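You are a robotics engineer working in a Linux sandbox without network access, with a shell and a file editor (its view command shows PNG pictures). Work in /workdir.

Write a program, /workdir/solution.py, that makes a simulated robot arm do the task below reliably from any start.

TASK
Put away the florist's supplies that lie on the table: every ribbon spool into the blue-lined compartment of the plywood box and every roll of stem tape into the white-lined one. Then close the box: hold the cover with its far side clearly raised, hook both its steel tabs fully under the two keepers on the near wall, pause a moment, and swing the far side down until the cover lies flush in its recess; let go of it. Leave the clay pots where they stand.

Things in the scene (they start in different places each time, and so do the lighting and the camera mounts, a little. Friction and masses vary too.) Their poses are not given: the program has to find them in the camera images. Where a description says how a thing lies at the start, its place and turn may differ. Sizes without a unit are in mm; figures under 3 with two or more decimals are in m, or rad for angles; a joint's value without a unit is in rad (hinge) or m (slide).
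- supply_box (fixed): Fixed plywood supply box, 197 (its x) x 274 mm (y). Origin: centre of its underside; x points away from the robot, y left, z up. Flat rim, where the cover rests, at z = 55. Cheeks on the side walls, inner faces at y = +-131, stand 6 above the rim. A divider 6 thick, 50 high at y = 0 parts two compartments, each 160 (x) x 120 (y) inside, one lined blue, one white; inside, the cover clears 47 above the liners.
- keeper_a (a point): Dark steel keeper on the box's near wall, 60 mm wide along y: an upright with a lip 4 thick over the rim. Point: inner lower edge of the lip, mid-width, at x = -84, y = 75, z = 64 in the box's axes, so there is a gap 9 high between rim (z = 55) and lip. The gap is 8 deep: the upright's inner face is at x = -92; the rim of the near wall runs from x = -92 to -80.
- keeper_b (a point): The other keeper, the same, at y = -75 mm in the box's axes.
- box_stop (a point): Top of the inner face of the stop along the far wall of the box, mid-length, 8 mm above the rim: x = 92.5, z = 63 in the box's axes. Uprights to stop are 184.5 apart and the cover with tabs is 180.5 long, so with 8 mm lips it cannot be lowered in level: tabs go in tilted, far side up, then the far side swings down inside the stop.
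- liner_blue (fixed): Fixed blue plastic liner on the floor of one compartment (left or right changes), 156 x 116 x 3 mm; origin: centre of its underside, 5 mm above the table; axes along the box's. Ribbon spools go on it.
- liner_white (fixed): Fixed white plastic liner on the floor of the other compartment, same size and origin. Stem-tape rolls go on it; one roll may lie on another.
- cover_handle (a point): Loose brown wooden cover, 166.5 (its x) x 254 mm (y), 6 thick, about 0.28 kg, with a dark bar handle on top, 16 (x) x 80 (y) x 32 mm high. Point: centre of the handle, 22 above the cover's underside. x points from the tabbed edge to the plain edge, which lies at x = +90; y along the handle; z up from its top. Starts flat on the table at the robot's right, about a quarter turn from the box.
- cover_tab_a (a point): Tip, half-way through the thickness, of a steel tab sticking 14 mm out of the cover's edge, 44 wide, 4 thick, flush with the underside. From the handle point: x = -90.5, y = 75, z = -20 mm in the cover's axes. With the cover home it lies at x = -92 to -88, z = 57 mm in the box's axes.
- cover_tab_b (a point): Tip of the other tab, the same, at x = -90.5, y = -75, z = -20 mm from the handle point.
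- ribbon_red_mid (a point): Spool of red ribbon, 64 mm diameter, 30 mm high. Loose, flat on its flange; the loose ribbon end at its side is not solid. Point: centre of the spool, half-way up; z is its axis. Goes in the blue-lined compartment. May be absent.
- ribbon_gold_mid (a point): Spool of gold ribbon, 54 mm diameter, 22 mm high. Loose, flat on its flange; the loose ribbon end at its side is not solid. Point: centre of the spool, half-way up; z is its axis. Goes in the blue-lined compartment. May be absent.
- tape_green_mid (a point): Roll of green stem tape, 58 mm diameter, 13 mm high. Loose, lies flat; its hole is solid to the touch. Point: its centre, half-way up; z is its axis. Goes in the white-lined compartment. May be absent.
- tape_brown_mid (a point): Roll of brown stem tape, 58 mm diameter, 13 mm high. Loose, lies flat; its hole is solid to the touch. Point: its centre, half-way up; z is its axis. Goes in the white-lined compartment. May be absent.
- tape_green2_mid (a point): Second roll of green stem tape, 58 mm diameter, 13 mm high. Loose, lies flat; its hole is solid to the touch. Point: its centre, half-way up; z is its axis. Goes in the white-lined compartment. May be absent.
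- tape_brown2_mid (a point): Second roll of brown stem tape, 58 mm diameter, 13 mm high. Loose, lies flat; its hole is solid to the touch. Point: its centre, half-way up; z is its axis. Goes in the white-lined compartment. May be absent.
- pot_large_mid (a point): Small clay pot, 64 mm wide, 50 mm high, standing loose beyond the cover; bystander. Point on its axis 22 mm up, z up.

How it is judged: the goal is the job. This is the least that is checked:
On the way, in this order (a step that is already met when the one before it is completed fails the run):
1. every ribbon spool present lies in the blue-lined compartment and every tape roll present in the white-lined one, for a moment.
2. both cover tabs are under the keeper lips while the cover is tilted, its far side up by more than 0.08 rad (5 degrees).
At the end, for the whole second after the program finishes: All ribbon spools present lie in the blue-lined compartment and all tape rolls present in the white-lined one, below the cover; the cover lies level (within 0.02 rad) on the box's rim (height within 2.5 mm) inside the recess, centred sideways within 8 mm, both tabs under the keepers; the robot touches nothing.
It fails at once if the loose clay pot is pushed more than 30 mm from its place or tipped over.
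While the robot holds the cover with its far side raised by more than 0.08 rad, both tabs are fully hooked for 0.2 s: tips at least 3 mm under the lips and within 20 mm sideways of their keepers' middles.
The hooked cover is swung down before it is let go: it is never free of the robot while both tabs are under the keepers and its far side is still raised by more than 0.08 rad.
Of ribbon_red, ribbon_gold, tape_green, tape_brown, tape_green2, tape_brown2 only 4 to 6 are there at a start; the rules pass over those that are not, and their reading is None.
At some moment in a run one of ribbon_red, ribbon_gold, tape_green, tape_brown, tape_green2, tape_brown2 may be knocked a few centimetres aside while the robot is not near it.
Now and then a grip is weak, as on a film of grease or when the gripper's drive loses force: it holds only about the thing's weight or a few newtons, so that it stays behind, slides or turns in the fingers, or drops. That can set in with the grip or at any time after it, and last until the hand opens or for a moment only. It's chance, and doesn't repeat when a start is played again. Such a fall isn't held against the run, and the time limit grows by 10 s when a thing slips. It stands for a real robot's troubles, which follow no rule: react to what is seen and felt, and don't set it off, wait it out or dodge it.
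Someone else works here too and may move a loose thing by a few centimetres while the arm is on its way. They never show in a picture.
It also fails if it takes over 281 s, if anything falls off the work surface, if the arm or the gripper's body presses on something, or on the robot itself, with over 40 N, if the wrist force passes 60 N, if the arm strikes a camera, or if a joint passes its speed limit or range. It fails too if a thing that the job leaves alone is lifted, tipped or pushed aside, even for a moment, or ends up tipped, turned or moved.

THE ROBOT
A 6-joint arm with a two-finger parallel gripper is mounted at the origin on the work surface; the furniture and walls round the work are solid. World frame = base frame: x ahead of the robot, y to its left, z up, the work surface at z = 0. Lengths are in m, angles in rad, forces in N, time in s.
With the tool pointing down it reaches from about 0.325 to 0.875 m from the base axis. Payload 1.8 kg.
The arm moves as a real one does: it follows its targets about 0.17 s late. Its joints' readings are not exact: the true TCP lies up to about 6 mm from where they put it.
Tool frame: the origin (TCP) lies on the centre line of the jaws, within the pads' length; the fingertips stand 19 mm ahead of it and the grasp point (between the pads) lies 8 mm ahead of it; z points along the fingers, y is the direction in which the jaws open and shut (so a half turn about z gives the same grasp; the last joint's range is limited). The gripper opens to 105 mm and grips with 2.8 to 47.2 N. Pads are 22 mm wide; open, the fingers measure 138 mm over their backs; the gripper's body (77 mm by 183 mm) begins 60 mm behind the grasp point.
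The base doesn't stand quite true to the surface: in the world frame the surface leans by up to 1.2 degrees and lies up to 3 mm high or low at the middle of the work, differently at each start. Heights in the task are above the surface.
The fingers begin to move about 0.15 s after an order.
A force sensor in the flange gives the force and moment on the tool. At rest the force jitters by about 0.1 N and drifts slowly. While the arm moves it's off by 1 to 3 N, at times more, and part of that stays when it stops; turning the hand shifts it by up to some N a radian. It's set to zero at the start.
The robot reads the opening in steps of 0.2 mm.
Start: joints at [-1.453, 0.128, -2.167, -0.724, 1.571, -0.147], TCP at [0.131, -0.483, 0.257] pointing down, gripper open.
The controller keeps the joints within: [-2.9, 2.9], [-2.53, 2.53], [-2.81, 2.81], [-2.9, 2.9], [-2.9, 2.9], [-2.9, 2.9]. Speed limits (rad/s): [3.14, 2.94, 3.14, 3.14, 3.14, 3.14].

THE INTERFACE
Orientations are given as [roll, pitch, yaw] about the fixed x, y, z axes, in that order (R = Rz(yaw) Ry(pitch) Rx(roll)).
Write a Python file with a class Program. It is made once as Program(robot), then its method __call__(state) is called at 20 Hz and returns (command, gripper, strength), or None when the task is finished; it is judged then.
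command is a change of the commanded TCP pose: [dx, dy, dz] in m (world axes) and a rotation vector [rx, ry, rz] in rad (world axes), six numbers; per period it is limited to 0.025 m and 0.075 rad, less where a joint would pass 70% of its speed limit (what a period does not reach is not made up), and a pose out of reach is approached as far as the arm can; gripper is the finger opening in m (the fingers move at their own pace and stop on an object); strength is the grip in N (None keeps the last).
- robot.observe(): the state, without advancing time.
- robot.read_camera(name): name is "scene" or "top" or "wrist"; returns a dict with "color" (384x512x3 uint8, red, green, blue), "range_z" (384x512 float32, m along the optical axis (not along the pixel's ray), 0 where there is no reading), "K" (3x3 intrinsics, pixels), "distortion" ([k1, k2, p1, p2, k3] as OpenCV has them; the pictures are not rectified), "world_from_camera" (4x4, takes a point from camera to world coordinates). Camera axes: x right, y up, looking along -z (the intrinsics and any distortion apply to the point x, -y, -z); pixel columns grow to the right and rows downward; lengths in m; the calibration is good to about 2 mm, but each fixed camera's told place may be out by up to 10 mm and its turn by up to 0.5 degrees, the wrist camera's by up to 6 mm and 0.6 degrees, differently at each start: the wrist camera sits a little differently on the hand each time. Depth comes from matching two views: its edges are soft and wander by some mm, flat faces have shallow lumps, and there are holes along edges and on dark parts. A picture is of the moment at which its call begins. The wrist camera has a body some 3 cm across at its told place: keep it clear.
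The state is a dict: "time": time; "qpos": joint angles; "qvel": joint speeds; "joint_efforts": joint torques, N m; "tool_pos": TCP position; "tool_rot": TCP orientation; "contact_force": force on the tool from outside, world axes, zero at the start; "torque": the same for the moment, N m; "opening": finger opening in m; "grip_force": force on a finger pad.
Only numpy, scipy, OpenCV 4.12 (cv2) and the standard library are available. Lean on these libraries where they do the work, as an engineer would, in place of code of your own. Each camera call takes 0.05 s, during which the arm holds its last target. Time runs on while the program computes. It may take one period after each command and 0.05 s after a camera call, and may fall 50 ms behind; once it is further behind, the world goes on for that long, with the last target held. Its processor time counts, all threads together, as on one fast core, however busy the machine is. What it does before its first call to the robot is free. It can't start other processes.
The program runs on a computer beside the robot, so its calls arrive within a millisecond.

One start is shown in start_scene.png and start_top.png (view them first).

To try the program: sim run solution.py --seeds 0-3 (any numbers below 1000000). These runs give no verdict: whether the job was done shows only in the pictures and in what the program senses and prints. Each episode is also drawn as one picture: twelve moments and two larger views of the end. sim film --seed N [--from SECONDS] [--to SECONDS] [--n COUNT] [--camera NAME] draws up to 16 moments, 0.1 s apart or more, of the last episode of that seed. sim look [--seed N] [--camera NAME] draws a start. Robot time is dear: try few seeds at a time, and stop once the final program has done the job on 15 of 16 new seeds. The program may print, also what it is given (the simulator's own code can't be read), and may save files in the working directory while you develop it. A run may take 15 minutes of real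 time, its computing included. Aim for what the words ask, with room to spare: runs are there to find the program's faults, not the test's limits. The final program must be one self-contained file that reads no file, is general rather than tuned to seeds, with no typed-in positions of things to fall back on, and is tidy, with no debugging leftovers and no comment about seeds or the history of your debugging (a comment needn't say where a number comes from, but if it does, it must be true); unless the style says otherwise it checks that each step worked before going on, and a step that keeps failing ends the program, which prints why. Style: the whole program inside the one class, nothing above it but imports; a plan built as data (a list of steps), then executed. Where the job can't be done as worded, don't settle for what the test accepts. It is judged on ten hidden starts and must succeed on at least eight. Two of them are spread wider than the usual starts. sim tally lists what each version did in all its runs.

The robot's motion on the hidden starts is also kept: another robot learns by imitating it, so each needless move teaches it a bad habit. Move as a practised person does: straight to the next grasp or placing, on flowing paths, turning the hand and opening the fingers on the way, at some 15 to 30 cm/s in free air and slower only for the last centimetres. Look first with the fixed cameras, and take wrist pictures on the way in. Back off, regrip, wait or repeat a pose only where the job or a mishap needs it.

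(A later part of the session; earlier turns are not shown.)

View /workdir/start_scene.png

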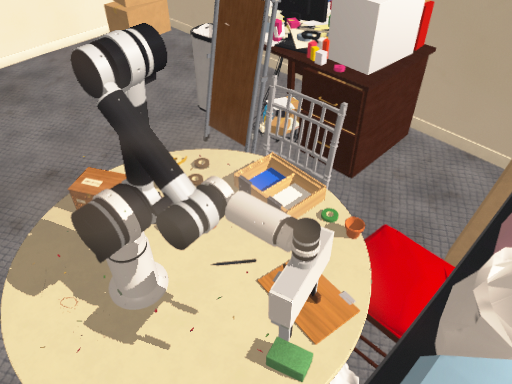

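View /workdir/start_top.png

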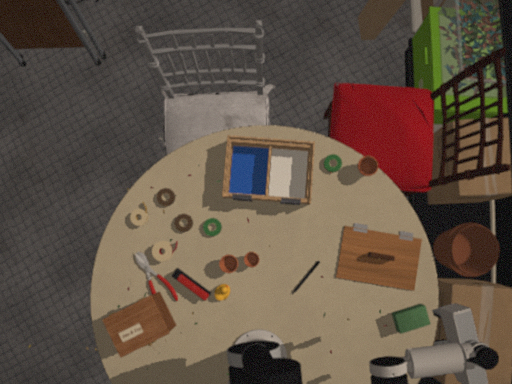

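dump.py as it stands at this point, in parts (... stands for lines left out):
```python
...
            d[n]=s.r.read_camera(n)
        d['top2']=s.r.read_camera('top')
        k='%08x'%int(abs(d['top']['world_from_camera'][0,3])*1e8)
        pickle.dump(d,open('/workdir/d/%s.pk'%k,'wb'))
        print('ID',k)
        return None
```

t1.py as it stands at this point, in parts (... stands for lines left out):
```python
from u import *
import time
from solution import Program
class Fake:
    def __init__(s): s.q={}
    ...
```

```bash
cd /workdir; python3 - <<'E'
s=open('solution.py').read()
s=s.replace("rows, pad, side, ledge = [], opening * 500, 10.5, -28","rows, pad, side, ledge = [], opening * 500, 10.6, -28")
s=s.replace("(0, 1, side, side, back, s * (pad + 13), -50, 7)","(0, 1, 11.2, 11.2, back, s * (pad + 13), -50, 7)")
s=s.replace("and blue / green > 0.58 and hole[0] / hole[1] < 1.3):","and blue / green > 0.58 and hole[0] / hole[1] < 1.3 and hole[0] > 1.15 * red):")
s=s.replace("                if kind == self._kind(","                #DBG\n                if kind == self._kind(")
open('/tmp/dbg.py','w').write(s.replace("#DBG","if kind=='stem tape' and tall<.0175: print('   ',top[:2,3],'%.2f %.1f'%(scores[row,column],tall*1000),*(np.median(color[m], axis=0) for m in (ring, hole)),self._kind(tall, *(np.median(color[m], axis=0) for m in (ring, hole))))"))
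open('solution.py','w').write(s.replace("                #DBG\n",""))
E
sed 's/from solution/import sys;sys.path.insert(0,"\/tmp");from dbg/' t1.py > t1d.py; python3 t1d.py | cut -c1-100; python3 t2.py 2>&1 | grep -e fing -e handeye
cat > wrap.txt <<'E'


import pickle, time
Base = Program
class Program(Base):
    def __init__(s, robot):
        super().__init__(robot); s.log=[]; s.pics=[]; s.ev=[]; s.phase=''
        for n in ('_pick','_place','_search','_take_cover','_carry_cover','_hook','_swing_down','_check_closed','_grip','_release','_back_off'):
            def mk(n,f):
                def g(*a,**k):
                    s.phase=n; s.note(n); s.args=a
                    if n in('_hook','_swing_down'): s.dbg_held=a[0]
                    r=yield from f(*a,**k)
                    return r
                return g
            setattr(s,n,mk(n,getattr(s,n)))
        s.dbg_held=None
    def note(s,*a): s.ev.append((round(s.state['time'],2),)+a)
    def _picture(s,cam,**k):
        real=s.robot
        class R_:
            def read_camera(_,n):
                c=real.read_camera(n); s.pics.append((s.state['time'],s.phase,n,s.state,c)); return c
        s.robot=R_()
        try: return super()._picture(cam,**k)
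        finally: s.robot=real
    def _match_disc(s,view,frame,*a,**k):
        r=super()._match_disc(view,frame,*a,**k); s.note('  disc',round(float(r[1]),2),((r[0]-frame)[:3,3]*1000).round(1),'dist',round(np.linalg.norm(view.tool[:3,3]-r[0][:3,3])*1000)); return r
    def _fit_box(s,v):
        super()._fit_box(v); s.note('  box',(s.box[:3,3]*1000).round(1),np.degrees(Rotation.from_matrix(s.box[:3,:3]).as_rotvec()).round(2))
    def _fit_cover(s,v,g,*a):
        r=super()._fit_cover(v,g,*a)
        if r is None: s.note('  cover none')
        else:
            d=np.linalg.inv(g)@r; s.note('  cover',(d[:3,3]*1000).round(1),np.degrees(Rotation.from_matrix(d[:3,:3]).as_rotvec()).round(2))
        return r
    def _hinge_state(s,c):
        r=super()._hinge_state(c)
        if s.phase=='_check_closed': print('final tip',(r[0]*1000).round(1),round(r[1],4))
        return r
    def _grip(s,w,f):
        tip=s._apply(np.linalg.inv(s.table)@s._tool(),(0,0,.019))[2]
        yield from super()._grip(w,f)
        s.note('  gripped',round(s.state['opening']*1000,1),'tipz',round(s._apply(np.linalg.inv(s.table)@s._tool(),(0,0,.019))[2]*1000,1),(s.state['contact_force']-s.rest_force).round(1),s.state['grip_force'])
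    def inject(s,out): return out
    def __call__(s,st):
        try: out=super().__call__(st)
        except Exception:
            import traceback; print(traceback.format_exc()); out=None
        h=Base._hinge_state(s,s._tool()@s.dbg_held) if s.dbg_held is not None else None
        s.log.append((st,s.sent.copy(),s.jaws,s.phase,st['contact_force']-s.rest_force,h))
        if out is None:
            k='%08x'%int(abs(s.pics[1][4]['world_from_camera'][0,3])*1e8)
            pickle.dump((s.log,s.pics,s.ev),open('/workdir/d/%s.pk'%k,'wb'));print('ID',k,'items',len(s.items))
            return None
        return s.inject(out)
E
cat > go.sh <<'E'
#!/bin/bash
cat solution.py wrap.txt $2 > dev.py
sim run dev.py --seeds $1 | tee o.txt | grep -v drawn; grep drawn o.txt | tail -1
awk '/^seed/{s=$2; sub(":","",s)} / ID /{print "mv d/"$2".pk d/r"s".pk"}' o.txt | sh
E
chmod +x go.sh
cat > ev.py <<'E'
import sys,pickle,numpy as np
np.set_printoptions(precision=1,suppress=True,linewidth=180)
log,pics,ev=pickle.load(open(f'd/r{sys.argv[1]}.pk','rb'))
if len(sys.argv)==2:
    np.set_printoptions(precision=2)
    for e in ev: print(*e)
    t=np.array([l[0]['time'] for l in log]);d=np.diff(t);print('gaps',[(round(a,2),round(b,2)) for a,b in zip(t,d) if b>.101])
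else:
    for st,sent,j,ph,f,h in log:
        if float(sys.argv[2])<=st['time']<=float(sys.argv[3]):
            print('%.2f'%st['time'],ph,st['tool_pos']*1000,(sent[:3]-st['tool_pos'])*1000,'F',f,'o %.1f g %.1f'%(st['opening']*1000,st['grip_force']),*([h[0]*1000,'%.3f'%h[1]] if h else []))
E
./go.sh 0; python3 ev.py 0
```

```text
    [ 0.65 -0.23] 0.61 11.9 [0.49 0.41 0.37] [1.01 1.01 1.  ] stem tape
    [0.21 0.12] 0.58 15.4 [1.01 0.85 0.36] [1.15 0.94 0.4 ] None
    [0.5  0.35] 0.76 12.2 [0.49 0.41 0.37] [1.04 1.04 1.04] stem tape
0 0.2 [('red ', [0.64, 0.19]), ('stem', [0.5, 0.35]), ('gold', [0.38, 0.21]), ('stem', [0.65, -0.23]
    [ 0.59 -0.32] 0.41 17.2 [0.62 0.4  0.35] [0.91 0.59 0.48] None
    [ 0.64 -0.23] 0.81 12.0 [0.35 0.69 0.48] [0.9  0.91 0.89] stem tape
    [0.28 0.11] 0.41 16.4 [0.63 0.4  0.36] [0.92 0.59 0.49] None
    [0.2  0.13] 0.57 15.9 [1.   0.86 0.41] [0.97 0.84 0.35] None
    [0.62 0.18] 0.64 12.0 [0.48 0.41 0.38] [1.01 1.   1.  ] stem tape
    [0.46 0.21] 0.67 9.3 [0.48 0.41 0.38] [1.03 1.04 1.04] stem tape
    [0.53 0.34] 0.62 11.0 [0.35 0.68 0.48] [1.03 1.03 1.02] stem tape
1 0.19 [('gold', [0.54, 0.25]), ('stem', [0.64, -0.23]), ('red ', [0.42, 0.3]), ('stem', [0.46, 0.21
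    [ 0.6  -0.33] 0.49 16.0 [0.73 0.48 0.4 ] [0.87 0.54 0.46] None
    [ 0.38 -0.26] 0.41 7.5 [0.84 0.62 0.46] [0.81 0.6  0.45] None
    [ 0.65 -0.23] 0.76 11.7 [0.35 0.67 0.46] [1.   1.01 1.  ] stem tape
    [0.31 0.03] 0.78 16.6 [0.62 0.45 0.41] [0.92 0.59 0.48] None
    [0.3 0.1] 0.42 17.4 [0.57 0.38 0.31] [0.96 0.63 0.52] None
    [0.57 0.31] 0.68 12.3 [0.49 0.42 0.37] [1.   0.99 1.  ] stem tape
    [0.38 0.32] 0.80 11.9 [0.49 0.42 0.37] [0.76 0.79 0.78] stem tape
    [0.38 0.44] 0.63 11.2 [0.36 0.68 0.48] [0.95 0.96 0.96] stem tape
2 0.17 [('red ', [0.48, 0.36]), ('gold', [0.48, 0.22]), ('stem', [0.38, 0.32]), ('stem', [0.65, -0.2
    [0.2  0.11] 0.65 16.9 [0.97 0.86 0.37] [1.08 0.93 0.37] None
    [0.4  0.18] 0.73 11.5 [0.48 0.41 0.36] [1.03 1.04 1.04] stem tape
    [0.6  0.23] 0.75 10.8 [0.35 0.68 0.47] [1.02 1.01 1.02] stem tape
    [0.45 0.36] 0.66 12.2 [0.36 0.68 0.48] [1.02 1.01 1.02] stem tape
3 0.16 [('gold', [0.49, 0.17]), ('stem', [0.6, 0.23]), ('stem', [0.4, 0.18]), ('red ', [0.66, -0.25]
    [0.29 0.1 ] 0.42 15.9 [0.77 0.49 0.43] [1.  0.6 0.5] None
    [0.2  0.13] 0.58 13.4 [0.94 0.81 0.34] [0.98 0.86 0.35] None
    [0.45 0.33] 0.71 11.9 [0.55 0.41 0.36] [0.99 1.   1.02] stem tape
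    [0.34 0.33] 0.74 11.7 [0.39 0.68 0.47] [1.01 1.01 1.02] stem tape
    [0.39 0.41] 0.75 11.6 [0.38 0.68 0.47] [1.03 1.02 1.02] stem tape
4 0.17 [('stem', [0.39, 0.41]), ('stem', [0.34, 0.33]), ('stem', [0.45, 0.33]), ('red ', [0.64, -0.2
    [ 0.45 -0.28] 0.41 7.2 [0.91 0.59 0.46] [0.94 0.78 0.87] None
    [ 0.33 -0.25] 0.42 8.3 [0.88 0.56 0.42] [0.86 0.55 0.42] None
    [0.44 0.15] 0.65 10.1 [0.4  0.68 0.47] [1.01 1.01 1.01] stem tape
    [0.64 0.16] 0.69 10.3 [0.39 0.68 0.47] [1.03 1.02 1.02] stem tape
    [0.41 0.25] 0.73 10.6 [0.55 0.39 0.36] [1.03 1.03 1.02] stem tape
    [0.55 0.29] 0.65 13.4 [0.55 0.4  0.36] [1.01 1.01 1.  ] stem tape
5 0.15 [('gold', [0.45, 0.33]), ('stem', [0.41, 0.25]), ('stem', [0.64, 0.16]), ('stem', [0.55, 0.29
    [0.39 0.24] 0.53 12.3 [0.46 0.71 0.52] [1.02 1.02 1.02] stem tape
    [0.57 0.27] 0.72 11.1 [0.47 0.72 0.55] [0.82 0.81 0.81] stem tape
    [0.36 0.33] 0.60 10.2 [0.55 0.46 0.41] [1.03 1.04 1.04] stem tape
6 0.18 [('red ', [0.49, 0.14]), ('stem', [0.57, 0.27]), ('stem', [0.36, 0.33]), ('stem', [0.39, 0.24
    [ 0.57 -0.22] 0.74 11.7 [0.49 0.4  0.36] [1.03 1.03 1.03] stem tape
    [0.2  0.12] 0.48 13.7 [0.93 0.81 0.35] [0.93 0.91 0.36] None
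    [0.63 0.2 ] 0.69 9.6 [0.34 0.67 0.46] [1.01 1.02 1.02] stem tape
    [0.44 0.41] 0.76 11.8 [0.49 0.4  0.35] [1.03 1.04 1.03] stem tape
7 0.19 [('red ', [0.52, 0.33]), ('gold', [0.37, 0.31]), ('stem', [0.44, 0.41]), ('stem', [0.57, -0.2
    [ 0.59 -0.34] 0.47 17.3 [0.68 0.42 0.35] [0.97 0.57 0.48] None
    [ 0.65 -0.24] 0.63 9.5 [0.42 0.68 0.49] [0.99 0.96 0.96] stem tape
    [0.31 0.03] 0.74 16.7 [0.66 0.4  0.34] [1.01 0.61 0.51] None
    [0.2  0.11] 0.54 11.9 [0.95 0.79 0.37] [0.97 0.88 0.34] None
    [0.54 0.16] 0.84 12.5 [0.4  0.68 0.47] [1.02 1.02 1.01] stem tape
    [0.24 0.25] 0.42 16.3 [0.71 0.34 0.35] [0.99 0.3  0.33] None
    [0.47 0.29] 0.68 12.1 [0.56 0.4  0.36] [1.02 1.04 1.03] stem tape
8 0.16 [('gold', [0.38, 0.32]), ('stem', [0.54, 0.16]), ('stem', [0.47, 0.29]), ('stem', [0.65, -0.2
    [0.21 0.13] 0.55 15.6 [0.94 0.83 0.36] [0.92 0.84 0.35] None
    [0.58 0.22] 0.62 10.4 [0.49 0.41 0.35] [1.03 1.04 1.04] stem tape
    [0.41 0.26] 0.65 10.2 [0.36 0.68 0.47] [1.01 0.99 0.99] stem tape
    [0.53 0.36] 0.66 11.7 [0.36 0.68 0.46] [0.79 0.75 0.78] stem tape
9 0.18 [('gold', [0.45, 0.4]), ('stem', [0.53, 0.36]), ('stem', [0.41, 0.26]), ('stem', [0.58, 0.22]
    [ 0.56 -0.17] 0.66 10.9 [0.39 0.69 0.5 ] [1.04 1.04 1.05] stem tape
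    [0.2  0.12] 0.55 13.2 [0.66 0.6  0.38] [0.71 0.6  0.36] None
    [0.37 0.2 ] 0.78 10.6 [0.44 0.71 0.54] [1.01 1.01 1.03] stem tape
    [0.37 0.3 ] 0.56 11.7 [0.54 0.49 0.46] [1.02 1.02 1.02] stem tape
    [0.57 0.32] 0.79 17.5 [1.09 1.08 1.03] [0.83 0.81 0.78] gold ribbon
    [0.46 0.32] 0.65 12.3 [0.55 0.49 0.46] [0.98 0.98 1.  ] stem tape
10 0.17 [('gold', [0.57, 0.31]), ('stem', [0.37, 0.2]), ('stem', [0.56, -0.17]), ('stem', [0.46, 0.3
    [ 0.23 -0.44] 0.41 7.4 [0.82 0.61 0.46] [0.83 0.6  0.46] None
    [ 0.59 -0.32] 0.51 15.6 [0.6  0.39 0.33] [0.6  0.39 0.35] None
    [0.42 0.15] 0.67 10.4 [0.49 0.42 0.37] [0.71 0.71 0.71] stem tape
    [0.59 0.23] 0.78 10.6 [0.36 0.68 0.48] [0.9 0.9 0.9] stem tape
    [0.34 0.24] 0.78 11.1 [0.48 0.4  0.36] [0.86 0.85 0.88] stem tape
    [0.5  0.28] 0.74 11.7 [0.35 0.68 0.48] [0.65 0.66 0.68] stem tape
11 0.16 [('gold', [0.5, -0.25]), ('stem', [0.59, 0.23]), ('stem', [0.34, 0.24]), ('red ', [0.42, 0.3
fing [ 3.45 -2.21  1.63 -0.36  0.16  0.16] [0.06 0.09 0.15 0.16 0.14 0.04]
handeye [ 3.39 -2.35  1.63 -0.48  0.18  0.31] 0.36422486566910217
fing [ 2.77  3.83  0.55 -0.07  0.36  0.19] [0.07 0.13 0.1  0.09 0.1  0.03]
handeye [ 2.71  3.59  0.55 -0.12  0.2   0.25] 0.2982995816289153
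fing [ 4.75 -1.19 -1.47  0.29  0.01 -0.12] [0.07 0.04 0.07 0.06 0.16 0.03]
handeye [ 4.65 -1.06 -1.47  0.3   0.08  0.18] 0.19521989160248449
seed 0: ran (8.8 s)
  peaks (forces smoothed over 0.04 s; joint_speed as a share of its limit): {'wrist_N': 3.9, 'joint_speed': 0.21}
  printed:
    4.2 s, stow the stem tape: it slipped out of the fingers
    5.2 s, stow the stem tape: lost
    5.8 s, stow the stem tape: lost
    6.4 s, stow the stem tape: lost
    7.0 s, stow the stem tape: lost
    Stopped: could not stow the stem tape in 5 tries.
    ID 0231521a items 4
1 run
seed 0 drawn, picture: /workdir/pics/film_18_0.png
0.0 _pick
2.25   disc 0.96 [-9.   3.  -0.1] dist 166
3.0   disc 0.98 [ 1.5  0.  -0.4] dist 49
3.45 _grip
3.85   gripped 56.7 tipz 3.5 [-0.9 -0.3 -0. ] 14.988069398641528
3.85 _place
4.2 _back_off
5.2 _search
5.2 _back_off
5.8 _search
5.8 _back_off
6.4 _search
6.4 _back_off
6.95 _search
6.95 _back_off
gaps [(np.float64(0.0), np.float64(0.2))]
```

```bash
cd /workdir; python3 ev.py 0 2.2 4.6; python3 - <<'E'
import pickle,cv2,numpy as np
log,pics,ev=pickle.load(open('d/r0.pk','rb'))
cv2.imwrite('pics/w.png',np.hstack([p[4]['color'][...,::-1] for p in pics[3:]]))
E
sim film --seed 0 --from 3.3 --to 4.6 --n 12 --camera wrist
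```

```text
2.20 _pick [ 564.1 -281.5  154.4] [ 58.7  29.9 -18.5] F [-1.3 -0.6  0.1] o 86.0 g 0.0
2.25 _pick [ 576.5 -275.7  151.3] [ 60.3  32.5 -19.8] F [-0.1 -0.4  0.5] o 86.0 g 0.0
2.35 _pick [ 602.5 -263.8  145.3] [ 41.1  24.9 -17.2] F [ 0.5 -0.4 -0.1] o 86.0 g 0.0
2.40 _pick [ 613.  -258.2  141.7] [ 35.2  22.7 -18.3] F [-0.4 -0.4 -0.7] o 86.0 g 0.0
2.45 _pick [ 623.  -252.7  138.5] [ 27.9  19.7 -20.9] F [-0.4  0.2 -0.2] o 86.0 g 0.0
2.50 _pick [ 632.1 -247.5  135.4] [ 19.4  16.  -24.8] F [-0.3 -0.5  0.2] o 86.0 g 0.0
2.55 _pick [ 639.4 -242.9  131.7] [ 11.6  11.8 -29.2] F [ 0.2 -0.4  0.4] o 86.0 g 0.0
2.60 _pick [ 644.1 -238.8  126.4] [  6.9   7.7 -33.5] F [-0.1 -0.6  0.5] o 86.0 g 0.0
2.65 _pick [ 646.4 -235.4  119.5] [  4.6   4.3 -36.5] F [ 0.1  0.  -0.3] o 86.0 g 0.0
2.70 _pick [ 648.1 -233.6  112.6] [  3.    2.5 -39.6] F [-0.3  0.3 -0.3] o 86.0 g 0.0
2.75 _pick [ 649.2 -232.7  105. ] [  1.8   1.6 -41.5] F [-0.2  0.1 -0. ] o 86.0 g 0.0
2.80 _pick [ 649.8 -232.3   96.5] [  1.2   1.2 -41.2] F [ 0.3 -0.5 -0.2] o 86.0 g 0.0
2.85 _pick [ 650.  -232.1   87.2] [  1.   1. -39.] F [-0.4 -1.2  0.8] o 86.0 g 0.0
2.90 _pick [ 649.9 -232.    77.4] [  1.2   0.9 -35.3] F [ 0.1 -1.   0.6] o 86.0 g 0.0
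2.95 _pick [ 649.4 -231.7   67.6] [  1.6   0.6 -32.6] F [-0.5 -0.2  0.3] o 86.0 g 0.0
3.00 _pick [ 649.2 -231.7   58.9] [  2.    0.6 -29. ] F [-0.9 -1.8  0.2] o 86.0 g 0.0
3.10 _pick [ 649.1 -231.6   44.5] [  2.3   0.5 -18. ] F [-0.1  0.3  0. ] o 86.0 g 0.0
3.15 _pick [ 649.2 -231.6   39.3] [  2.5   0.5 -15.7] F [-0.5 -0.5 -0.8] o 86.0 g 0.0
3.20 _pick [ 649.8 -231.9   35.5] [  2.2   0.8 -14.2] F [-0.9 -0.8  0.2] o 86.0 g 0.0
3.25 _pick [ 650.4 -232.2   32.3] [  1.7   1.1 -12.7] F [-0.4 -0.7  0.7] o 86.0 g 0.0
3.30 _pick [ 650.9 -232.5   29.2] [  1.5   1.4 -10.8] F [-0.6 -0.7 -0. ] o 86.0 g 0.0
3.35 _pick [ 651.4 -232.3   26.4] [ 1.1  1.2 -8.5] F [-0.8 -1.1  0.6] o 86.0 g 0.0
3.40 _pick [ 651.7 -231.8   23.8] [ 0.8  0.7 -5.9] F [-0.9 -0.7  0.4] o 86.0 g 0.0
3.45 _grip [ 652.  -231.5   21.8] [ 0.5  0.4 -3.9] F [-0.8 -0.4  0.3] o 86.0 g 0.0
3.50 _grip [ 652.2 -231.3   20.3] [ 0.3  0.2 -2.4] F [-0.5  0.  -0. ] o 86.0 g 0.0
3.55 _grip [ 652.3 -231.3   19.5] [ 0.2  0.2 -1.6] F [-0.6 -0.5  0.1] o 86.0 g 0.0
3.60 _grip [ 652.5 -231.4   19.2] [ 0.1  0.3 -1.3] F [-1.1 -0.2 -0.1] o 86.0 g 0.0
3.65 _grip [ 652.6 -231.5   19.2] [-0.1  0.3 -1.4] F [-0.9 -0.3  0.1] o 81.8 g 0.0
3.70 _grip [ 652.8 -231.5   19.4] [-0.3  0.4 -1.5] F [-0.8 -0.3  0.1] o 74.2 g 0.0
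3.75 _grip [ 652.9 -231.6   19.5] [-0.4  0.4 -1.6] F [-0.6 -0.3 -0.3] o 65.3 g 0.0
3.80 _grip [ 652.9 -231.6   19.5] [-0.4  0.5 -1.6] F [-1.4 -1.6  0.2] o 56.9 g 15.3
3.85 _place [ 652.9 -231.6   19.5] [-0.3  0.5  0.2] F [-0.9 -0.3 -0. ] o 56.7 g 15.0
3.90 _place [ 652.9 -231.6   19.5] [-0.4  0.4  4.2] F [-0.5 -0.5 -0.1] o 56.7 g 15.0
3.95 _place [ 652.9 -231.6   19.5] [-0.4  0.5 10.6] F [-0.3 -0.1 -0. ] o 56.7 g 15.0
4.00 _place [ 652.9 -231.6   19.5] [-0.4  0.5 19.4] F [-0.5  0.1  0.2] o 57.1 g 3.6
4.05 _place [ 652.9 -231.6   19.7] [-0.4  0.5 30.3] F [-0.3 -0.1 -0.9] o 57.1 g 2.1
4.10 _place [ 652.9 -231.6   21.7] [-0.3  0.5 41.7] F [ 0.1 -0.5 -0.6] o 57.1 g 1.9
4.15 _place [ 653.  -231.6   26.8] [-0.5  0.5 50.6] F [ 0.1  0.6 -0.8] o 55.5 g 0.4
4.20 _back_off [ 654.1 -232.2   36.1] [-0.7  0.5 18.3] F [0. 0. 0.] o 36.4 g 0.0
4.25 _back_off [ 655.1 -232.7   47.9] [ -1.    0.5 -11.8] F [-0.7  0.1 -0.1] o 17.3 g 0.0
4.30 _back_off [ 657.3 -233.7   60.4] [ -3.2   1.5 -24.3] F [-0.3  0.2  1.6] o 6.0 g 0.0
4.35 _back_off [ 658.8 -234.4   65.6] [ -4.7   2.2 -29.5] F [ 0.  -0.1  2.4] o 2.0 g 0.0
4.40 _back_off [ 658.2 -234.1   61.3] [ -4.1   1.9 -25.2] F [-0.4  0.4  0.7] o 6.2 g 0.0
4.45 _back_off [ 656.7 -233.4   52.7] [ -2.5   1.2 -16.6] F [ 0.2  0.6 -1.5] o 13.9 g 0.0
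4.50 _back_off [ 654.5 -232.4   43.6] [-0.4  0.2 -6.2] F [-0.2  0.1 -1.7] o 22.7 g 0.0
4.55 _back_off [ 652.9 -231.6   37. ] [ 1.2 -0.6  3.3] F [ 0.1  0.6 -1.3] o 32.2 g 0.0
4.60 _back_off [ 652.2 -231.2   34. ] [ 1.9 -0.9 10.9] F [-0.1  0.1 -0.5] o 41.6 g 0.0
picture: /workdir/pics/part_0_0.png
```

```bash
cd /workdir; python3 - <<'E'
s=open('solution.py').read()
a=s.index('    # ------------------------------------------------------------------ plan');b=s.index('    # ---------------------------------------------------------------- motion')
s=s[:a]+'''    # ------------------------------------------------------------------ plan

    def _make_plan(self):
        """A step is (name, actions, what to do after a mishap, arguments). After a mishap
        it begins again at its first action; an action that returns True ends it early."""
        return self._stow_steps(self.items) + [
            ("check the table", [self._check_table], self._back_off, ()),
            ("close the box", [self._find_cover, self._take_cover, self._carry_cover,
                               self._hook, self._swing_down, self._check_closed],
             self._back_off_cover, ())]

    def _stow_steps(self, items):
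        """One step an item, beginning with the one nearest the hand."""
        order = sorted(items, key=lambda item: np.linalg.norm(item.top[:2, 3] - self.ref[:2]))
        actions = [self._find_item, self._pick, self._place, self._check_placed]
        return [(f"stow the {item.kind}", actions, self._back_off, (item,)) for item in order]

    def _run(self):
        self._start()
        try:
            self._survey()
        except self.Mishap as why:
            print(f"Stopped: {why}.")
            return
        self.plan = self._make_plan()
        while self.plan:
            name, actions, recover, args = self.plan.pop(0)
            for self.attempt in range(self.TRIES):
                try:
                    if self.attempt:
                        yield from recover()
                    for action in actions:
                        if (yield from action(*args)):
                            break
                    break
                except self.Mishap as why:
                    print(f"{self.state['time']:.1f} s, {name}: {why}.")
            else:
                print(f"Stopped: could not {name} in {self.TRIES} tries.")
                return
        yield from self._arrive(0.005)
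        print("Done: the supplies are stowed and the box is closed.")

    def _start(self):
        self.ref = self._pose(self._tool(), self.state["tool_rot"][2])
        self.goal, self.sent = self.ref.copy(), self.ref.copy()
        self.trail = deque([self.ref] * 12, maxlen=12)
        self.speed, self.owed = self.FAST, 0
        self.jaws, self.strength = self.WIDEST, self.ITEM_GRIP
        self.held = self.held_width = None      # the thing's frame in the hand, its width
        self.rest_force, self.force_limit = np.zeros(3), None
        self.wrist_zero = (self.state["qpos"][5] + self.ref[5]
                           - np.arctan2(self.ref[1], self.ref[0]))
        self.mount, self.mount_fixes = None, []
        self.box_info = np.zeros((6, 6))
        self.box_seen = self.hooked = False
        self.carried = None                     # where the thing in the hand last was

    def _survey(self):
        """Calibrates the wrist camera and finds everything with the top camera."""
        self._calibrate(self._picture("wrist"))
        view = self._picture("top", shots=2)
        self.top_table = self._fit_table(view, np.eye(4), 0.004)
        self.table = self.top_table.copy()
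        self.box = self.top_box = self._box_from_top(view)
        self.blue_side = self._blue_side(view)
        self.cover = self._cover_from_top(view)
        if self.cover is None:
            raise self.Mishap("the cover is not in sight")
        self.items = self._items_from_top(view)
        if not self.items:
            raise self.Mishap("no supplies are in sight")
        self.clutter = self._raised_points(view, self.top_table, 0.012)

    def _back_off(self):
        """After a mishap: lets go of what is still held and rises straight up."""
        self._aim(self.ref, self.BRISK)
        if self.state["opening"] > 0.01 and self.jaws == 0:
            yield from self._release(min(self.state["opening"] + 0.014, self.WIDEST))
        self.held = self.held_width = None
        self._guard(40.0)
        yield from self._move(self._raised(self.ref, self.LOOK_Z), self.BRISK, short=0.01)
        self.rest_force = self.state["contact_force"].copy()
        self._guard(None)
        self.jaws = self.WIDEST

    def _view_from_above(self, place):
        """A wrist view from well above a place."""
        pose = np.array([*place, 0, 0, self.ref[5]])
        if not self._wrist_allows(place, pose[5]):
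            pose[5] = np.arctan2(place[1], place[0])
        yield from self._move(self._raised(pose, self.LOOK_Z), self.FAST)
        yield from self._arrive(0.03)
        return (yield from self._look())

    def _clear_top_view(self):
        """A top view with the arm swung aside, towards where it started."""
        for share in (0.5, 1.0):
            bearing = np.interp(share, (0, 1), (np.arctan2(self.ref[1], self.ref[0]), -1.3))
            aside = np.array([0.45 * np.cos(bearing), 0.45 * np.sin(bearing), 0.22, 0, 0, bearing])
            yield from self._move(aside, self.FAST)
        yield from self._arrive(0.03)
        return self._picture("top", shots=2)

    # -------------------------------------------------------------- supplies

    def _find_item(self, item):
        """After a mishap, finds the item again. True if it has come to lie where it belongs."""
        if not self.attempt:
            return False
        place = item.top if self.carried is None else self.carried
        self.carried = None
        top = self._stray_disc(item, (yield from self._view_from_above(place[:3, 3])))
        if top is None:
            loose = self._unclaimed(self._items_from_top((yield from self._clear_top_view())), item)
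            loose = [other for other in loose
                     if self.KINDS[other.kind][0] == self.KINDS[item.kind][0]]
            if not loose:
                item.top = self.box @ self._frame((0, self._liner_y(item), self.LINER_Z))
                raise self.Mishap("it is not in sight")
            item.kind, item.top, item.exact = loose[0].kind, loose[0].top, False
            return False
        item.top, item.exact = top, True
        item.stowed = self._lies_well(item)
        return item.stowed

    def _unclaimed(self, seen, missing=None):
        """Those of the items seen that are not known ones still lying where they were."""
        known = [item for item in self.items if item is not missing and not item.stowed]
        return [item for item in seen if all(
            np.linalg.norm((item.top - other.top)[:2, 3]) > 0.04 for other in known)]

    def _lies_well(self, item):
        """Whether a dropped item is in its compartment, under the rim and out of the way."""
        liner, radius, _ = self.KINDS[item.kind]
        top = np.linalg.inv(self.box) @ item.top
        (x, y, z), lean = top[:3, 3], np.hypot(*top[:2, 2])
        more = any(self.KINDS[other.kind][0] == liner for other in self.items
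                   if other is not item and not other.stowed)
        return (abs(x) < 0.06 and abs(y - self._liner_y(item)) < 0.04
                and z + radius * lean < self.RIM_Z - 0.003
                and (not more or lean < 0.1 and abs(x) > 0.02))

    def _pick(self, item):
        """Grips the item across its diameter, looking at it twice on the way in."""
        _, radius, height = self.KINDS[item.kind]
        seen = np.empty((0, 3))
        grasp, _ = self._grasp(item, seen if item.exact else self.clutter, self._box_yaw())
        above = self._raised(grasp, self.TRAVEL_Z)
        if not self.box_seen:
            yield from self._pass_over_box(above)
        yield from self._move(above, self.FAST, short=0.03)

        for _ in range(4):
            view = yield from self._look()
            self._calibrate(view)
            self._locate(item, view)
            seen = np.vstack([seen, self._raised_points(view, self.table, 0.005)])
            grasp, room = self._grasp(item, seen, grasp[5])
            above = self._raised(grasp, self.TRAVEL_Z)
            yield from self._move(above, self.FAST)
            if room > 0.008:
                yield from self._move(self._lifted(grasp, height + 0.012), self.BRISK)
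            else:
                yield from self._arrive(0.01)
                yield from self._move(self._raised(grasp, self.TRAVEL_Z - 0.03), self.BRISK)
            self._guard(10.0)
            self._aim(grasp, self.SLOW)
            yield from self._arrive(height + 0.045)
            expected = item.top[:3, 3].copy()
            self._locate(item, (yield from self._look()))
            if np.linalg.norm(item.top[:3, 3] - expected) < 0.006:
                break
            self._halt()
            self._guard(None)
            seen = seen[np.linalg.norm(seen - expected, axis=1) > radius + 0.008]
            yield from self._move(self._raised(self.ref, self.TRAVEL_Z), self.BRISK)
        else:
            raise self.Mishap("it keeps moving")

        grasp[:3] += item.top[:3, 3] - expected
        yield from self._move(grasp, self.SLOW)
        yield from self._arrive(0.006)
        yield from self._grip(2 * radius, self.ITEM_GRIP, item.top)
        self.held[1, 3] = 0.0

    def _pass_over_box(self, destination):
        """Measures the box from above when the way to the first item leads over it."""
        way = destination[:2] - self.ref[:2]
        beyond = (destination[:2] - self.box[:2, 3]) @ way / np.linalg.norm(way)
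        if beyond > 0.12:
            yield from self._move(destination, self.FAST, short=beyond - 0.07)
            self._fit_box((yield from self._look()))

    def _grasp(self, item, points, liked_yaw):
        """The grasp that clears the neighbours with the least turning, and the room that
        it leaves round the fingers. Sets the jaws' opening for it."""
        _, radius, height = self.KINDS[item.kind]
        axis = item.top[:3, 2]
        centre = item.top[:3, 3] - axis * height / 2
        depth = min(height / 2 - 0.001, 0.011)
        yaws = liked_yaw + np.radians(np.arange(-90, 91, 5))
        if axis[2] < 0.98:      # leaning: the jaws must close along its level diameter
            depth = 0.008
            yaws = yaws[np.abs(np.sin(yaws - np.arctan2(axis[1], axis[0]))) < 0.2]
        allowed = self._wrist_allows(centre, yaws)
        yaws = np.where(allowed, yaws, yaws - np.pi * np.sign(yaws))

        points = np.vstack([points, self._apply(self.box, self._wall_points())])
        local = self._apply(np.linalg.inv(item.top), points)
        own = (np.hypot(local[:, 0], local[:, 1]) < radius + 0.005) & (local[:, 2] < 0.008)
        points = points[~own] - centre
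        points = points[(np.hypot(points[:, 0], points[:, 1]) < 0.13) & (points[:, 2] > -depth)]
        x = np.abs(np.outer(np.cos(yaws), points[:, 0]) + np.outer(np.sin(yaws), points[:, 1]))
        y = np.abs(np.outer(np.sin(yaws), points[:, 0]) - np.outer(np.cos(yaws), points[:, 1]))
        tall = points[:, 2] > 0.068 - depth     # these could meet the gripper's body
        options = []
        for spare in (0.028, 0.02, 0.012):
            opening = 2 * radius + spare
            room = np.hypot(np.maximum(x - np.where(tall, 0.039, 0.011), 0),
                            np.maximum(y - np.where(tall, 0.092, opening / 2 + 0.017), 0))
            room = np.sort(np.c_[room, np.ones((len(yaws), 3))], axis=1)[:, 2]
            cost = (np.abs(yaws - liked_yaw) + 25 * (0.028 - spare)
                    + 1.5e4 * np.maximum(0.016 - room, 0) ** 2)
            options.append((cost.min(), yaws[cost.argmin()], room[cost.argmin()], opening))
        _, yaw, room, self.jaws = min(options)
        return np.array([*centre[:2], centre[2] - depth + self.FINGERTIP, 0, 0, yaw]), room

    def _place(self, item):
        """Carries the item to its compartment, measuring box and grip on the way in."""
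        item.spot = self._free_spot(item)
        yield from self._move(self._raised(self.ref, self.TRAVEL_Z), self.FAST)
        yield from self._move(self._raised(self._release_pose(item), self.TRAVEL_Z), self.FAST,
                              short=0.02)
        view = yield from self._look()
        self._fit_box(view)
        self._measure_held_disc(item, view)
        pose = self._release_pose(item)
        yield from self._move(self._raised(pose, self.TRAVEL_Z), self.FAST)
        yield from self._move(self._lifted(pose, 0.02), self.BRISK)
        self._guard(9.0)
        try:
            yield from self._move(pose, self.SLOW)
            yield from self._arrive(0.004)
        except self.Contact:
            if self.state["tool_pos"][2] > pose[2] + 0.025:
                raise
        yield from self._release(2 * self.KINDS[item.kind][1] + 0.012)

    def _release_pose(self, item):
        """The hand pose that stands the held item on its spot."""
        _, radius, height = self.KINDS[item.kind]
        upright = abs(self.held[2, 2])
        rise = height / 2 * upright + radius * np.sqrt(max(0.0, 1 - upright ** 2))
        tool = self.box @ self._frame(item.spot + (0, 0, rise), (np.pi, 0, 0))
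        centre = self._apply(self.held, (0, 0, -height / 2))
        return self._pose(tool @ self._frame(-centre), self._box_yaw())

    def _check_placed(self, item):
        _, radius, height = self.KINDS[item.kind]
        yield from self._move(self._raised(self.ref, self.TRAVEL_Z), self.FAST, short=0.02)
        expected = self.box @ self._frame(item.spot + (0, 0, height))
        top, score = self._match_disc((yield from self._look()), expected, radius, 0.015)
        if score < 0.4:
            raise self.Mishap("it does not lie where it was put")
        item.top, item.stowed, self.carried = top, True, None
        yield from self._move(self.goal, self.FAST)

    def _liner_y(self, item):
        return self.LINER_Y * self.blue_side * (1 if self.KINDS[item.kind][0] == "blue" else -1)

    def _free_spot(self, item):
        """Where the item's underside is to go, in the box's axes: on the liner if there is
        room, else squarely on another; the far end of the compartment first."""
        _, radius, height = self.KINDS[item.kind]
        y = self._liner_y(item)
        others = [(self._apply(np.linalg.inv(self.box), other.top[:3, 3]),
                   self.KINDS[other.kind][1]) for other in self.items if other.stowed]
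        options = []
        for x in np.linspace(-0.045, 0.045, 31):
            below = [top for top, other_radius in others
                     if np.hypot(top[0] - x, top[1] - y) < other_radius + radius + 0.003]
            top = max(below, key=lambda t: t[2], default=(x, y, self.LINER_Z))
            off = np.hypot(top[0] - x, top[1] - y)
            if off < 0.015 and top[2] + height < self.RIM_Z - 0.003:
                cost = len(below) + 2 * off + abs(abs(x) - 0.039) - 0.1 * x
                options.append((cost, (x, y, top[2])))
        if not options:
            raise self.Mishap("there is no room in its compartment")
        return np.array(min(options)[1])

    def _check_table(self):
        """Heads for the cover while the top camera looks for anything left out."""
        self._aim(self._backed(self._cover_grasp(), 0.13), self.FAST)
        view = yield from self._look("top")
        cover = self._cover_from_top(view)
        if cover is not None:
            self.cover = cover
        left = []
        for kind in self.KINDS:
            yield from self._tick()
            left += self._items_from_top(view, [kind], least=0.55)
        if left and len(self.items) + len(left) <= self.MOST_ITEMS:
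            self.items += left
            self.plan[:0] = self._stow_steps(left)

    # ----------------------------------------------------------------- cover

    def _find_cover(self):
        """After a mishap, finds the cover again. True if it was hooked and now lies shut."""
        if not self.attempt or self.held is not None:
            return False
        if self.carried is not None:
            self.cover, self.carried = self.carried, None
        try:
            self._locate_cover((yield from self._view_from_above(self.cover[:3, 3])))
        except self.Mishap:
            cover = self._cover_from_top((yield from self._clear_top_view()))
            if cover is None:
                raise self.Mishap("the cover is not in sight")
            self.cover = cover
            return False
        return self.hooked and self._is_shut()

    def _cover_grasp(self):
        """The hand pose across the handle, the way round that needs the least turning."""
        options = []
        for turn in (np.pi / 2, -np.pi / 2):
            tool = self.cover @ self._frame((0, 0, 0.007), (np.pi, 0, turn))
            at_box = self._box_yaw() + turn
            for near in (-np.pi, np.pi):
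                pose = self._pose(tool, near)
                strain = 10 * (2 - self._wrist_allows(pose, pose[5])
                               - self._wrist_allows(self.box[:, 3], at_box))
                options.append((strain + abs(pose[5] - self.goal[5]) + abs(at_box - pose[5]), pose))
        return min(options, key=lambda option: option[0])[1]

    def _take_cover(self):
        """Grips the handle, looking at the cover twice on the way in."""
        if self.held is not None:
            return
        self.jaws = 0.07
        yield from self._move(self._backed(self._cover_grasp(), 0.13), self.FAST, short=0.02)
        for _ in range(4):
            self._locate_cover((yield from self._look()))
            grasp = self._cover_grasp()
            self.jaws = 0.05
            yield from self._move(self._backed(grasp, 0.1), self.FAST)
            yield from self._move(self._backed(grasp, 0.035), self.BRISK)
            self._guard(12.0)
            self._aim(grasp, self.SLOW)
            yield from self._arrive(0.07)
            self._locate_cover((yield from self._look()))
            shift = self._cover_grasp() - grasp
            if np.linalg.norm(shift[:3]) < 0.008 and abs(shift[5]) < 0.1:
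                break
            self._halt()
            self._guard(None)
            yield from self._move(self._backed(self.ref, 0.04), self.BRISK)
        else:
            raise self.Mishap("the cover keeps moving")
        yield from self._move(grasp + shift, self.SLOW)
        yield from self._arrive(0.005)
        yield from self._grip(self.HANDLE, self.COVER_GRIP, self.cover)
        self.hooked = False

    def _hinge_pose(self, tip, tilt):
        """The hand pose that has the tab tips at `tip` (box x, y and height over the rim)."""
        cover = (self.box @ self._frame(np.add(tip, (0, 0, self.RIM_Z)), (0, -tilt, 0))
                 @ self._frame(np.negative(self.TAB_TIP)))
        return self._pose(cover @ np.linalg.inv(self.held), self._box_yaw())

    def _hinge_state(self, cover):
        """The inverse of _hinge_pose: the tab tips' place and the tilt of a cover frame."""
        inside = np.linalg.inv(self.box) @ cover
        return self._apply(inside, self.TAB_TIP) - (0, 0, self.RIM_Z), np.arcsin(inside[2, 0])

    def _measure_held_cover(self):
        view = yield from self._look()
        cover = self._fit_cover(view, view.tool @ self.held, (0.02, 0.01, 0.004, 0.002, 0.002))
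        if cover is None:
            self.loose = True
            raise self.Mishap("the cover is not seen in the hand")
        self.held = np.linalg.inv(view.tool) @ cover
        self.loose = self.held[2, 3] > 0.022 or self.held[2, 2] > -np.cos(0.2)
        if self.loose:
            raise self.Mishap("the cover has shifted in the fingers")

    def _unhook(self):
        """If a tab may be under a keeper: raises the far side and draws the tabs out."""
        cover = self._tool() @ self.held
        tip, tilt = self._hinge_state(cover)
        tabs = [self._hinge_state(cover @ self._frame((0, y, 0)))[0] for y in (-0.075, 0.075)]
        if not any(-0.1 < x < -0.075 and abs(y) < 0.13 and z < 0.008 for x, y, z in tabs):
            return
        self._guard(30.0)
        raised = (cover @ self._frame(self.TAB_TIP, (0, tilt - self.HOOK_TILT, 0))
                  @ self._frame(np.negative(self.TAB_TIP)))
        pose = self._pose(raised @ np.linalg.inv(self.held), self.ref[5])
        yield from self._move(pose, 0.04)
        pose[:3] += self.box[:3, :3] @ (-0.062 - tip[0], 0, 0.002)
        yield from self._move(pose, self.SLOW)
        yield from self._arrive(0.005)
        self._guard(None)

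    def _carry_cover(self):
        """Brings the cover, far side raised, to just before the keepers."""
        yield from self._unhook()
        over = (-0.052, 0, 0.04)
        lift = self.ref.copy()
        lift[2] = self._hinge_pose(over, self.HOOK_TILT)[2]
        if np.linalg.norm(self._hinge_pose(over, self.HOOK_TILT) - lift) > 0.1:
            lift[2] = max(lift[2], self.ref[2] + 0.04)
        yield from self._move(lift, self.BRISK)
        yield from self._move(self._hinge_pose(over, self.HOOK_TILT), self.FAST, short=0.02)
        yield from self._measure_held_cover()
        yield from self._move(self._hinge_pose(over, self.HOOK_TILT), self.FAST)

    def _hook(self):
        """Slides the tabs under the lips until they touch the uprights, and pauses there."""
        height = 0.0022 + (0, 0, 0.0015, -0.0015, 0.003, 0)[self.attempt]
        x, trim = -0.07, np.zeros(2)
        yield from self._move(self._hinge_pose((-0.063, 0, 0.012), self.HOOK_TILT), self.SLOW)
        self._guard(10.0)
        yield from self._move(self._hinge_pose((x, 0, height), self.HOOK_TILT), 0.04)
        yield from self._arrive(0.006)
        self.rest_force = self.state["contact_force"].copy()
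        self._guard(6.0)
        try:
            while x > self.UPRIGHT_X - 0.008:
                x -= self.CREEP * self.PERIOD * (1 if x > -0.09 else 0.5)
                tip, _ = self._hinge_state(self._tool() @ self.held)
                if tip[0] > -0.084:
                    trim += 0.1 * ((0, height) - tip[1:])
                self._aim(self._hinge_pose((x, *(trim + (0, height))), self.HOOK_TILT), self.SLOW)
                yield from self._tick()
            yield from self._wait(0.3)
        except self.Contact:
            pass
        self._guard(25.0)
        yield from self._wait(0.4)
        yield from self._measure_held_cover()
        tip, tilt = self._hinge_state(self._tool() @ self.held)
        if abs(tip[0] - self.UPRIGHT_X) > 0.0035 or tip[2] > 0.007 or tilt < 0.12:
            raise self.Mishap("the tabs did not go under the keepers")
        self.hooked = True

    def _swing_down(self):
        """Turns the cover about its tab tips until it lies on the rim, and lets go."""
        (x, _, z), tilt = self._hinge_state(self._tool() @ self.held)
        try:
            for share in (0.75, 0.5, 0.25, 0.0):
                yield from self._move(self._hinge_pose((x + 0.0005, 0, z * share), tilt * share),
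                                      0.025)
            yield from self._wait(0.4)
        except self.Contact:
            pass
        if self._hinge_state(self._tool() @ self.held)[1] > 0.03:
            raise self.Mishap("the far side did not come down")
        yield from self._release(0.05)

    def _check_closed(self):
        yield from self._move(self._lifted(self.ref, 0.1), self.BRISK)
        yield from self._arrive(0.03)
        self.cover, self.carried = self.carried, None
        self._locate_cover((yield from self._look()))
        if not self._is_shut():
            raise self.Mishap("the cover does not lie flush")

    def _is_shut(self):
        inside = np.linalg.inv(self.box) @ self.cover
        (x, y, z), _ = self._hinge_state(self.cover)
        return x < -0.086 and abs(y) < 0.007 and abs(z) < 0.003 and np.hypot(*inside[:2, 2]) < 0.018

    def _back_off_cover(self):
        """After a mishap: keeps a good grip, but sets the cover down if the grip is bad.
        It is never let go while hooked and raised."""
        if self.held is not None:
            self._aim(self.ref, self.BRISK)
            self.rest_force = self.state["contact_force"].copy()
            self._guard(30.0)
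            yield from self._unhook()
            if not self.loose and self.state["grip_force"] > self.strength / 2:
                yield from self._move(self._lifted(self.ref, 0.02), self.BRISK)
                self._guard(None)
                yield from self._measure_held_cover()
                return
            level = self.ref * (1, 1, 1, 0, 0, 1)
            yield from self._move(self._lifted(level, 0.015), self.SLOW)
            yield from self._arrive(0.005)
            self.rest_force = self.state["contact_force"].copy()
            self._guard(10.0)
            try:
                yield from self._move(self._raised(level, 0.03), 0.04)
                yield from self._arrive(0.003)
            except self.Contact:
                pass
        yield from self._back_off()

'''+s[b:]
s=s.replace("    HOOK_TILT = 0.2\n    TRIES = 5\n","    LOOK_Z = 0.17           # TCP over the table when searching\n    HOOK_TILT = 0.2\n    ITEM_GRIP, COVER_GRIP = 15.0, 45.0\n    MOST_ITEMS, TRIES = 6, 6\n")
s=s.replace('''        if self.held_width and self.state["opening"] < self.held_width - 0.008:
            raise self.Mishap("it slipped out of the fingers")
''','''        if self.held is not None:
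            if self.state["opening"] < self.held_width - 0.008:
                self.held = None
                raise self.Mishap("it slipped out of the fingers")
            self.carried = self._tool() @ self.held
''')
s=s.replace("def _guard(self, limit, keep_rest=False):","def _guard(self, limit):")
a=s.index('    def _grip(');b=s.index('    def _raised(')
s=s[:a]+'''    def _grip(self, width, strength, thing):
        self.jaws, self.strength = 0.0, strength
        self._guard(30.0)
        for _ in range(20):
            before = self.state["opening"]
            yield from self._tick()
            opening = self.state["opening"]
            if opening < width - 0.008:
                break
            if (opening < width + 0.004 and before - opening < 0.0005
                    and self.state["grip_force"] > strength / 2):
                self.held, self.held_width = np.linalg.inv(self._tool()) @ thing, width
                self.loose = False
                self._guard(None)
                return
        raise self.Mishap("the fingers have no firm grip")

    def _release(self, opening):
        self.held, self.jaws = None, opening
        self._guard(40.0)
        clear = min(opening - 0.002, self.state["opening"] + 0.003)
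        for _ in range(20):
            yield from self._tick()
            if self.state["opening"] > clear:
                break
        self.rest_force = self.state["contact_force"].copy()
        self._guard(None)

    def _backed(self, pose, by):
        """The pose drawn back along the fingers."""
        return pose - np.r_[self._rotation(pose).apply((0, 0, by)), 0, 0, 0]

'''+s[b:]
a=s.index('    def _held_disc(');b=s.index('        heights = self._heights(view, self.top_table)\n        table_color')
s=s[:a]+'''    def _measure_held_disc(self, item, view):
        """Updates how the item sits in the hand: it may have slid or turned."""
        radius = self.KINDS[item.kind][1]
        guess = view.tool @ self.held
        near = np.linalg.norm(view.points - guess[:3, 3], axis=1) < radius + 0.012
        near &= np.abs(self._apply(np.linalg.inv(view.tool), view.points)[:, 1]) < radius - 0.004
        for plane in self._planes(view.points[near], view.normals[near], 2):
            top, score = self._match_disc(view, plane, radius, 0.025)
            if score > 0.45:
                self.held = np.linalg.inv(view.tool) @ top
                return

    def _planes(self, points, normals, most):
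        """Frames on the largest flat patches, of about a disc's size, that face upwards."""
        keep = normals[:, 2] > 0.35
        points, normals = points[keep], normals[keep]
        for _ in range(most):
            if len(points) < 40:
                return
            seeds = np.arange(0, len(points), 1 + len(points) // 60)
            offsets = points - points[seeds, None]
            on = ((np.abs(np.einsum("snj,sj->sn", offsets, normals[seeds])) < 0.003)
                  & (np.einsum("snj,snj->sn", offsets, offsets) < 0.06 ** 2)
                  & (np.einsum("nj,sj->sn", normals, normals[seeds]) > 0.95))
            on = on[on.sum(axis=1).argmax()]
            plane = self._frame(points[on].mean(axis=0))
            plane[:3, :3] = self._tilt_to(normals[on].mean(axis=0)).as_matrix()
            yield self._fit_plane(points[on], plane, (0.003, 0.0015))
            points, normals = points[~on], normals[~on]

    def _stray_disc(self, item, view):
        """The top face of a disc, level or leaning, that is none of the other items."""
        _, radius, height = self.KINDS[item.kind]
        self.table = self._fit_table(view, self.table, 0.002)
        above = self._apply(np.linalg.inv(self.table), view.points)[:, 2]
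        keep = (above > 0.006) & (above < 0.11) & (self._redness(view.colors) < 0.2)
        points, normals = view.points[keep], view.normals[keep]
        x, y, z = np.abs(self._apply(np.linalg.inv(self.box), points)).T
        wall = (x > 0.078) | (y > 0.121) | (y < 0.004)
        keep = ~((x < 0.1) & (y < 0.139) & ((z < self.LINER_Z + 0.003) | wall & (z < 0.064)))
        for other in self.items:
            if other is not item:
                local = self._apply(np.linalg.inv(other.top), points)
                keep &= (np.hypot(local[:, 0], local[:, 1]) > 0.036) | (local[:, 2] > 0.005)
        best, least = None, 0.5
        for plane in self._planes(points[keep], normals[keep], 8):
            top, score = self._match_disc(view, plane, radius, 0.025)
            level = top[2, 2] > 0.99
            stands = self._apply(np.linalg.inv(self.table), top[:3, 3])[2] - height
            x, y, _ = np.abs(self._apply(np.linalg.inv(self.box), top[:3, 3]))
            misfit = level and (x > 0.1 or y > 0.14) and not -0.003 < stands < 0.0075
            known = any(np.linalg.norm((other.top - top)[:2, 3]) < 0.025
                        and abs((other.top - top)[2, 3]) < (0.006 if other.exact else 0.03)
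                        for other in self.items if other is not item)
            if score > least and not misfit and not known:
                best, least = top, score
        return best

    def _items_from_top(self, view, kinds=None, least=0.4):
        """The spools and rolls that lie flat on the table."""
'''+s[b:]
s=s.replace('''        for kind, (_, radius, height) in self.KINDS.items():
            plane = self.top_table''','''        for kind in kinds or self.KINDS:
            _, radius, height = self.KINDS[kind]
            plane = self.top_table''').replace("peaks = (scores > 0.4) &","peaks = (scores > least) &")
s=s.replace('''exact=False, lost=False,
                                             stowed=False))''','''exact=False, stowed=False))''')
s=s.replace('''            slope = np.linalg.lstsq(rows[near], local[near, 2], rcond=None)[0]
''','''            slope = np.linalg.lstsq(np.vstack([rows[near], np.diag([0.01, 0.01, 0])]),
                                    np.r_[local[near, 2], 0, 0, 0], rcond=None)[0]
''')
open('solution.py','w').write(s)
s=open('wrap.txt').read()
s=s.replace("'_search',","'_find_item','_find_cover','_check_placed','_check_table','_back_off_cover','_unhook',")
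s=s.replace("                    if n in('_hook','_swing_down'): s.dbg_held=a[0]\n","")
s=s.replace("h=Base._hinge_state(s,s._tool()@s.dbg_held) if s.dbg_held is not None else None","h=Base._hinge_state(s,s._tool()@s.held) if s.held is not None and s.held_width<.02 else None")
s=s.replace("def _grip(s,w,f):","def _grip(s,w,f,t):").replace("super()._grip(w,f)","super()._grip(w,f,t)")
open('wrap.txt','w').write(s)
E
./go.sh 0-1; python3 ev.py 0
```

```text
seed 0: ran (44.46 s, 0.06 s of it while the program computed)
  peaks (forces smoothed over 0.04 s; joint_speed as a share of its limit): {'wrist_N': 13.3, 'joint_speed': 0.42}
  printed:
    4.3 s, stow the stem tape: it slipped out of the fingers.
    26.1 s, stow the stem tape: it slipped out of the fingers.
    final tip [-92.7   0.2   0.5] -0.0026
    Done: the supplies are stowed and the box is closed.
    ID 0231521a items 4
seed 1: ran (48.35 s)
  peaks (forces smoothed over 0.04 s; joint_speed as a share of its limit): {'wrist_N': 12.89, 'joint_speed': 0.5}; upsets: ['tape_brown knocked at 41.4 s']
  printed:
    final tip [-92.2  -4.1   0.3] 0.0017
    Done: the supplies are stowed and the box is closed.
    ID 024b588a items 6
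2 run
seed 1 drawn, picture: /workdir/pics/film_20_1.png
0.0 _find_item
0.0 _pick
2.31   disc 0.96 [-7.5  3.  -0.1] dist 166
3.06   disc 0.99 [-0.   0.  -0.4] dist 50
3.51 _grip
3.91   gripped 56.9 tipz 2.5 [-0.3 -0.3 -0.6] 14.984889647821547
3.91 _place
4.26 _back_off
4.26 _release
4.96 _find_item
5.21   disc 0.96 [-0.  0. -0.] dist 139
5.21   disc 0.32 [ 2.   9.  -0.3] dist 294
5.21   disc 0.33 [  6.4 -14.8   5.6] dist 169
5.21   disc 0.4 [-3.3  1.7 -6.3] dist 150
5.21   disc 0.43 [-4.7 10.3 -4.4] dist 144
5.21   disc 0.38 [ -1.8 -12.   -9.1] dist 152
5.21   disc 0.38 [ 0.4 -7.1 -4.1] dist 143
5.21   disc 0.38 [-0.5 -4.  -7.1] dist 151
5.21 _pick
5.36   disc 0.96 [ 0.  -0.   0.1] dist 155
6.11   disc 0.98 [-0.   0.  -0.3] dist 52
6.51 _grip
6.91   gripped 56.9 tipz 2.2 [-0.8  0.7 -1. ] 14.972923342829745
6.91 _place
8.31   box [529.8  -4.5   0.8] [ 0.87  0.37 -8.11]
8.31   disc 0.79 [0. 0. 0.] dist 9
9.46 _release
9.66 _check_placed
10.01   disc 0.9 [-1.1 -0.8 -0.7] dist 29
10.01 _find_item
10.01 _pick
10.91   disc 0.95 [-4.5 -6.  -0.1] dist 143
12.06   disc 0.98 [-3.  0. -0.] dist 59
12.86 _grip
13.26   gripped 53.7 tipz 2.7 [ 0.1 -0.2 -0.2] 14.992225170135498
13.26 _place
14.86   box [529.9  -4.6   0.9] [ 0.88  0.36 -8.07]
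14.86   disc 0.77 [ 1. -1. -0.] dist 1
15.96 _release
16.16 _check_placed
16.51   disc 0.95 [ 0.  -0.   0.1] dist 18
16.51 _find_item
16.51 _pick
17.51   disc 0.98 [-9.   3.   0.2] dist 141
18.51   disc 0.96 [-0.   0.  -0.4] dist 60
19.16 _grip
19.56   gripped 63.7 tipz 4.7 [ 1.   1.1 -0.7] 14.973958879709244
19.56 _place
21.01   box [529.9  -4.6   0.9] [ 0.86  0.37 -8.05]
21.01   disc 0.8 [-3. -4.  0.] dist 7
22.16 _release
22.36 _check_placed
22.71   disc 0.94 [ 0.  -0.   0.2] dist 12
22.71 _find_item
22.71 _pick
24.16   disc 0.73 [-12.    1.5   0.2] dist 158
24.91   disc 0.97 [-0.   1.5 -0.5] dist 48
25.36 _grip
25.76   gripped 56.9 tipz 2.7 [ 0.3 -0.4 -0.5] 14.998913251329213
25.76 _place
26.11 _back_off
26.11 _release
26.76 _find_item
27.01   disc 0.96 [-1. -0. -0.] dist 139
27.01   disc 0.37 [-5.9  2.  -7.9] dist 152
27.01   disc 0.38 [-0.5 -4.2 -8. ] dist 153
27.01   disc 0.43 [-10.3 -10.4  -5.2] dist 144
27.01   disc 0.38 [ -1.3 -18.2   5.4] dist 133
27.01   disc 0.38 [9.  2.7 1.2] dist 138
27.01   disc 0.3 [-17.   10.   -0.2] dist 248
27.01   disc 0.3 [  0.8 -12.8  -7.8] dist 151
27.01 _pick
27.16   disc 0.96 [ 0.  -0.   0.2] dist 154
27.91   disc 0.98 [-0.  -1.5 -0.3] dist 52
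28.36 _grip
28.76   gripped 56.9 tipz 2.7 [ 0.4 -0.1 -0.6] 14.99831412686035
28.76 _place
30.21   box [530.1  -4.7   0.7] [ 0.77  0.32 -8.06]
30.21   disc 0.78 [-1.  -1.   0.1] dist 9
31.36 _release
31.56 _check_placed
31.91   disc 0.97 [-0.9  1.1 -0.2] dist 27
31.91 _check_table
32.21 _find_cover
32.21 _take_cover
33.46   cover [-1.4 -2.2 -1.2] [0.36 0.74 0.65]
34.16   cover [ 0.  -1.8  0.1] [ 0.02 -0.16  0.01]
34.76 _grip
35.21   gripped 15.9 tipz 11.1 [-0.   0.6 -1.4] 44.998127818107605
35.21 _carry_cover
35.21 _unhook
37.81   cover [ 0.5  0.6 -0.1] [0.02 0.01 0.  ]
37.91 _hook
40.71   cover [ 0.   0.4 -0. ] [ 0.05 -0.17  0.16]
40.71 _swing_down
42.11 _release
42.31 _check_closed
43.01   cover [ 0.9  0.  -1.2] [-0.18  0.48 -0.11]
gaps [(np.float64(0.0), np.float64(0.26))]
```

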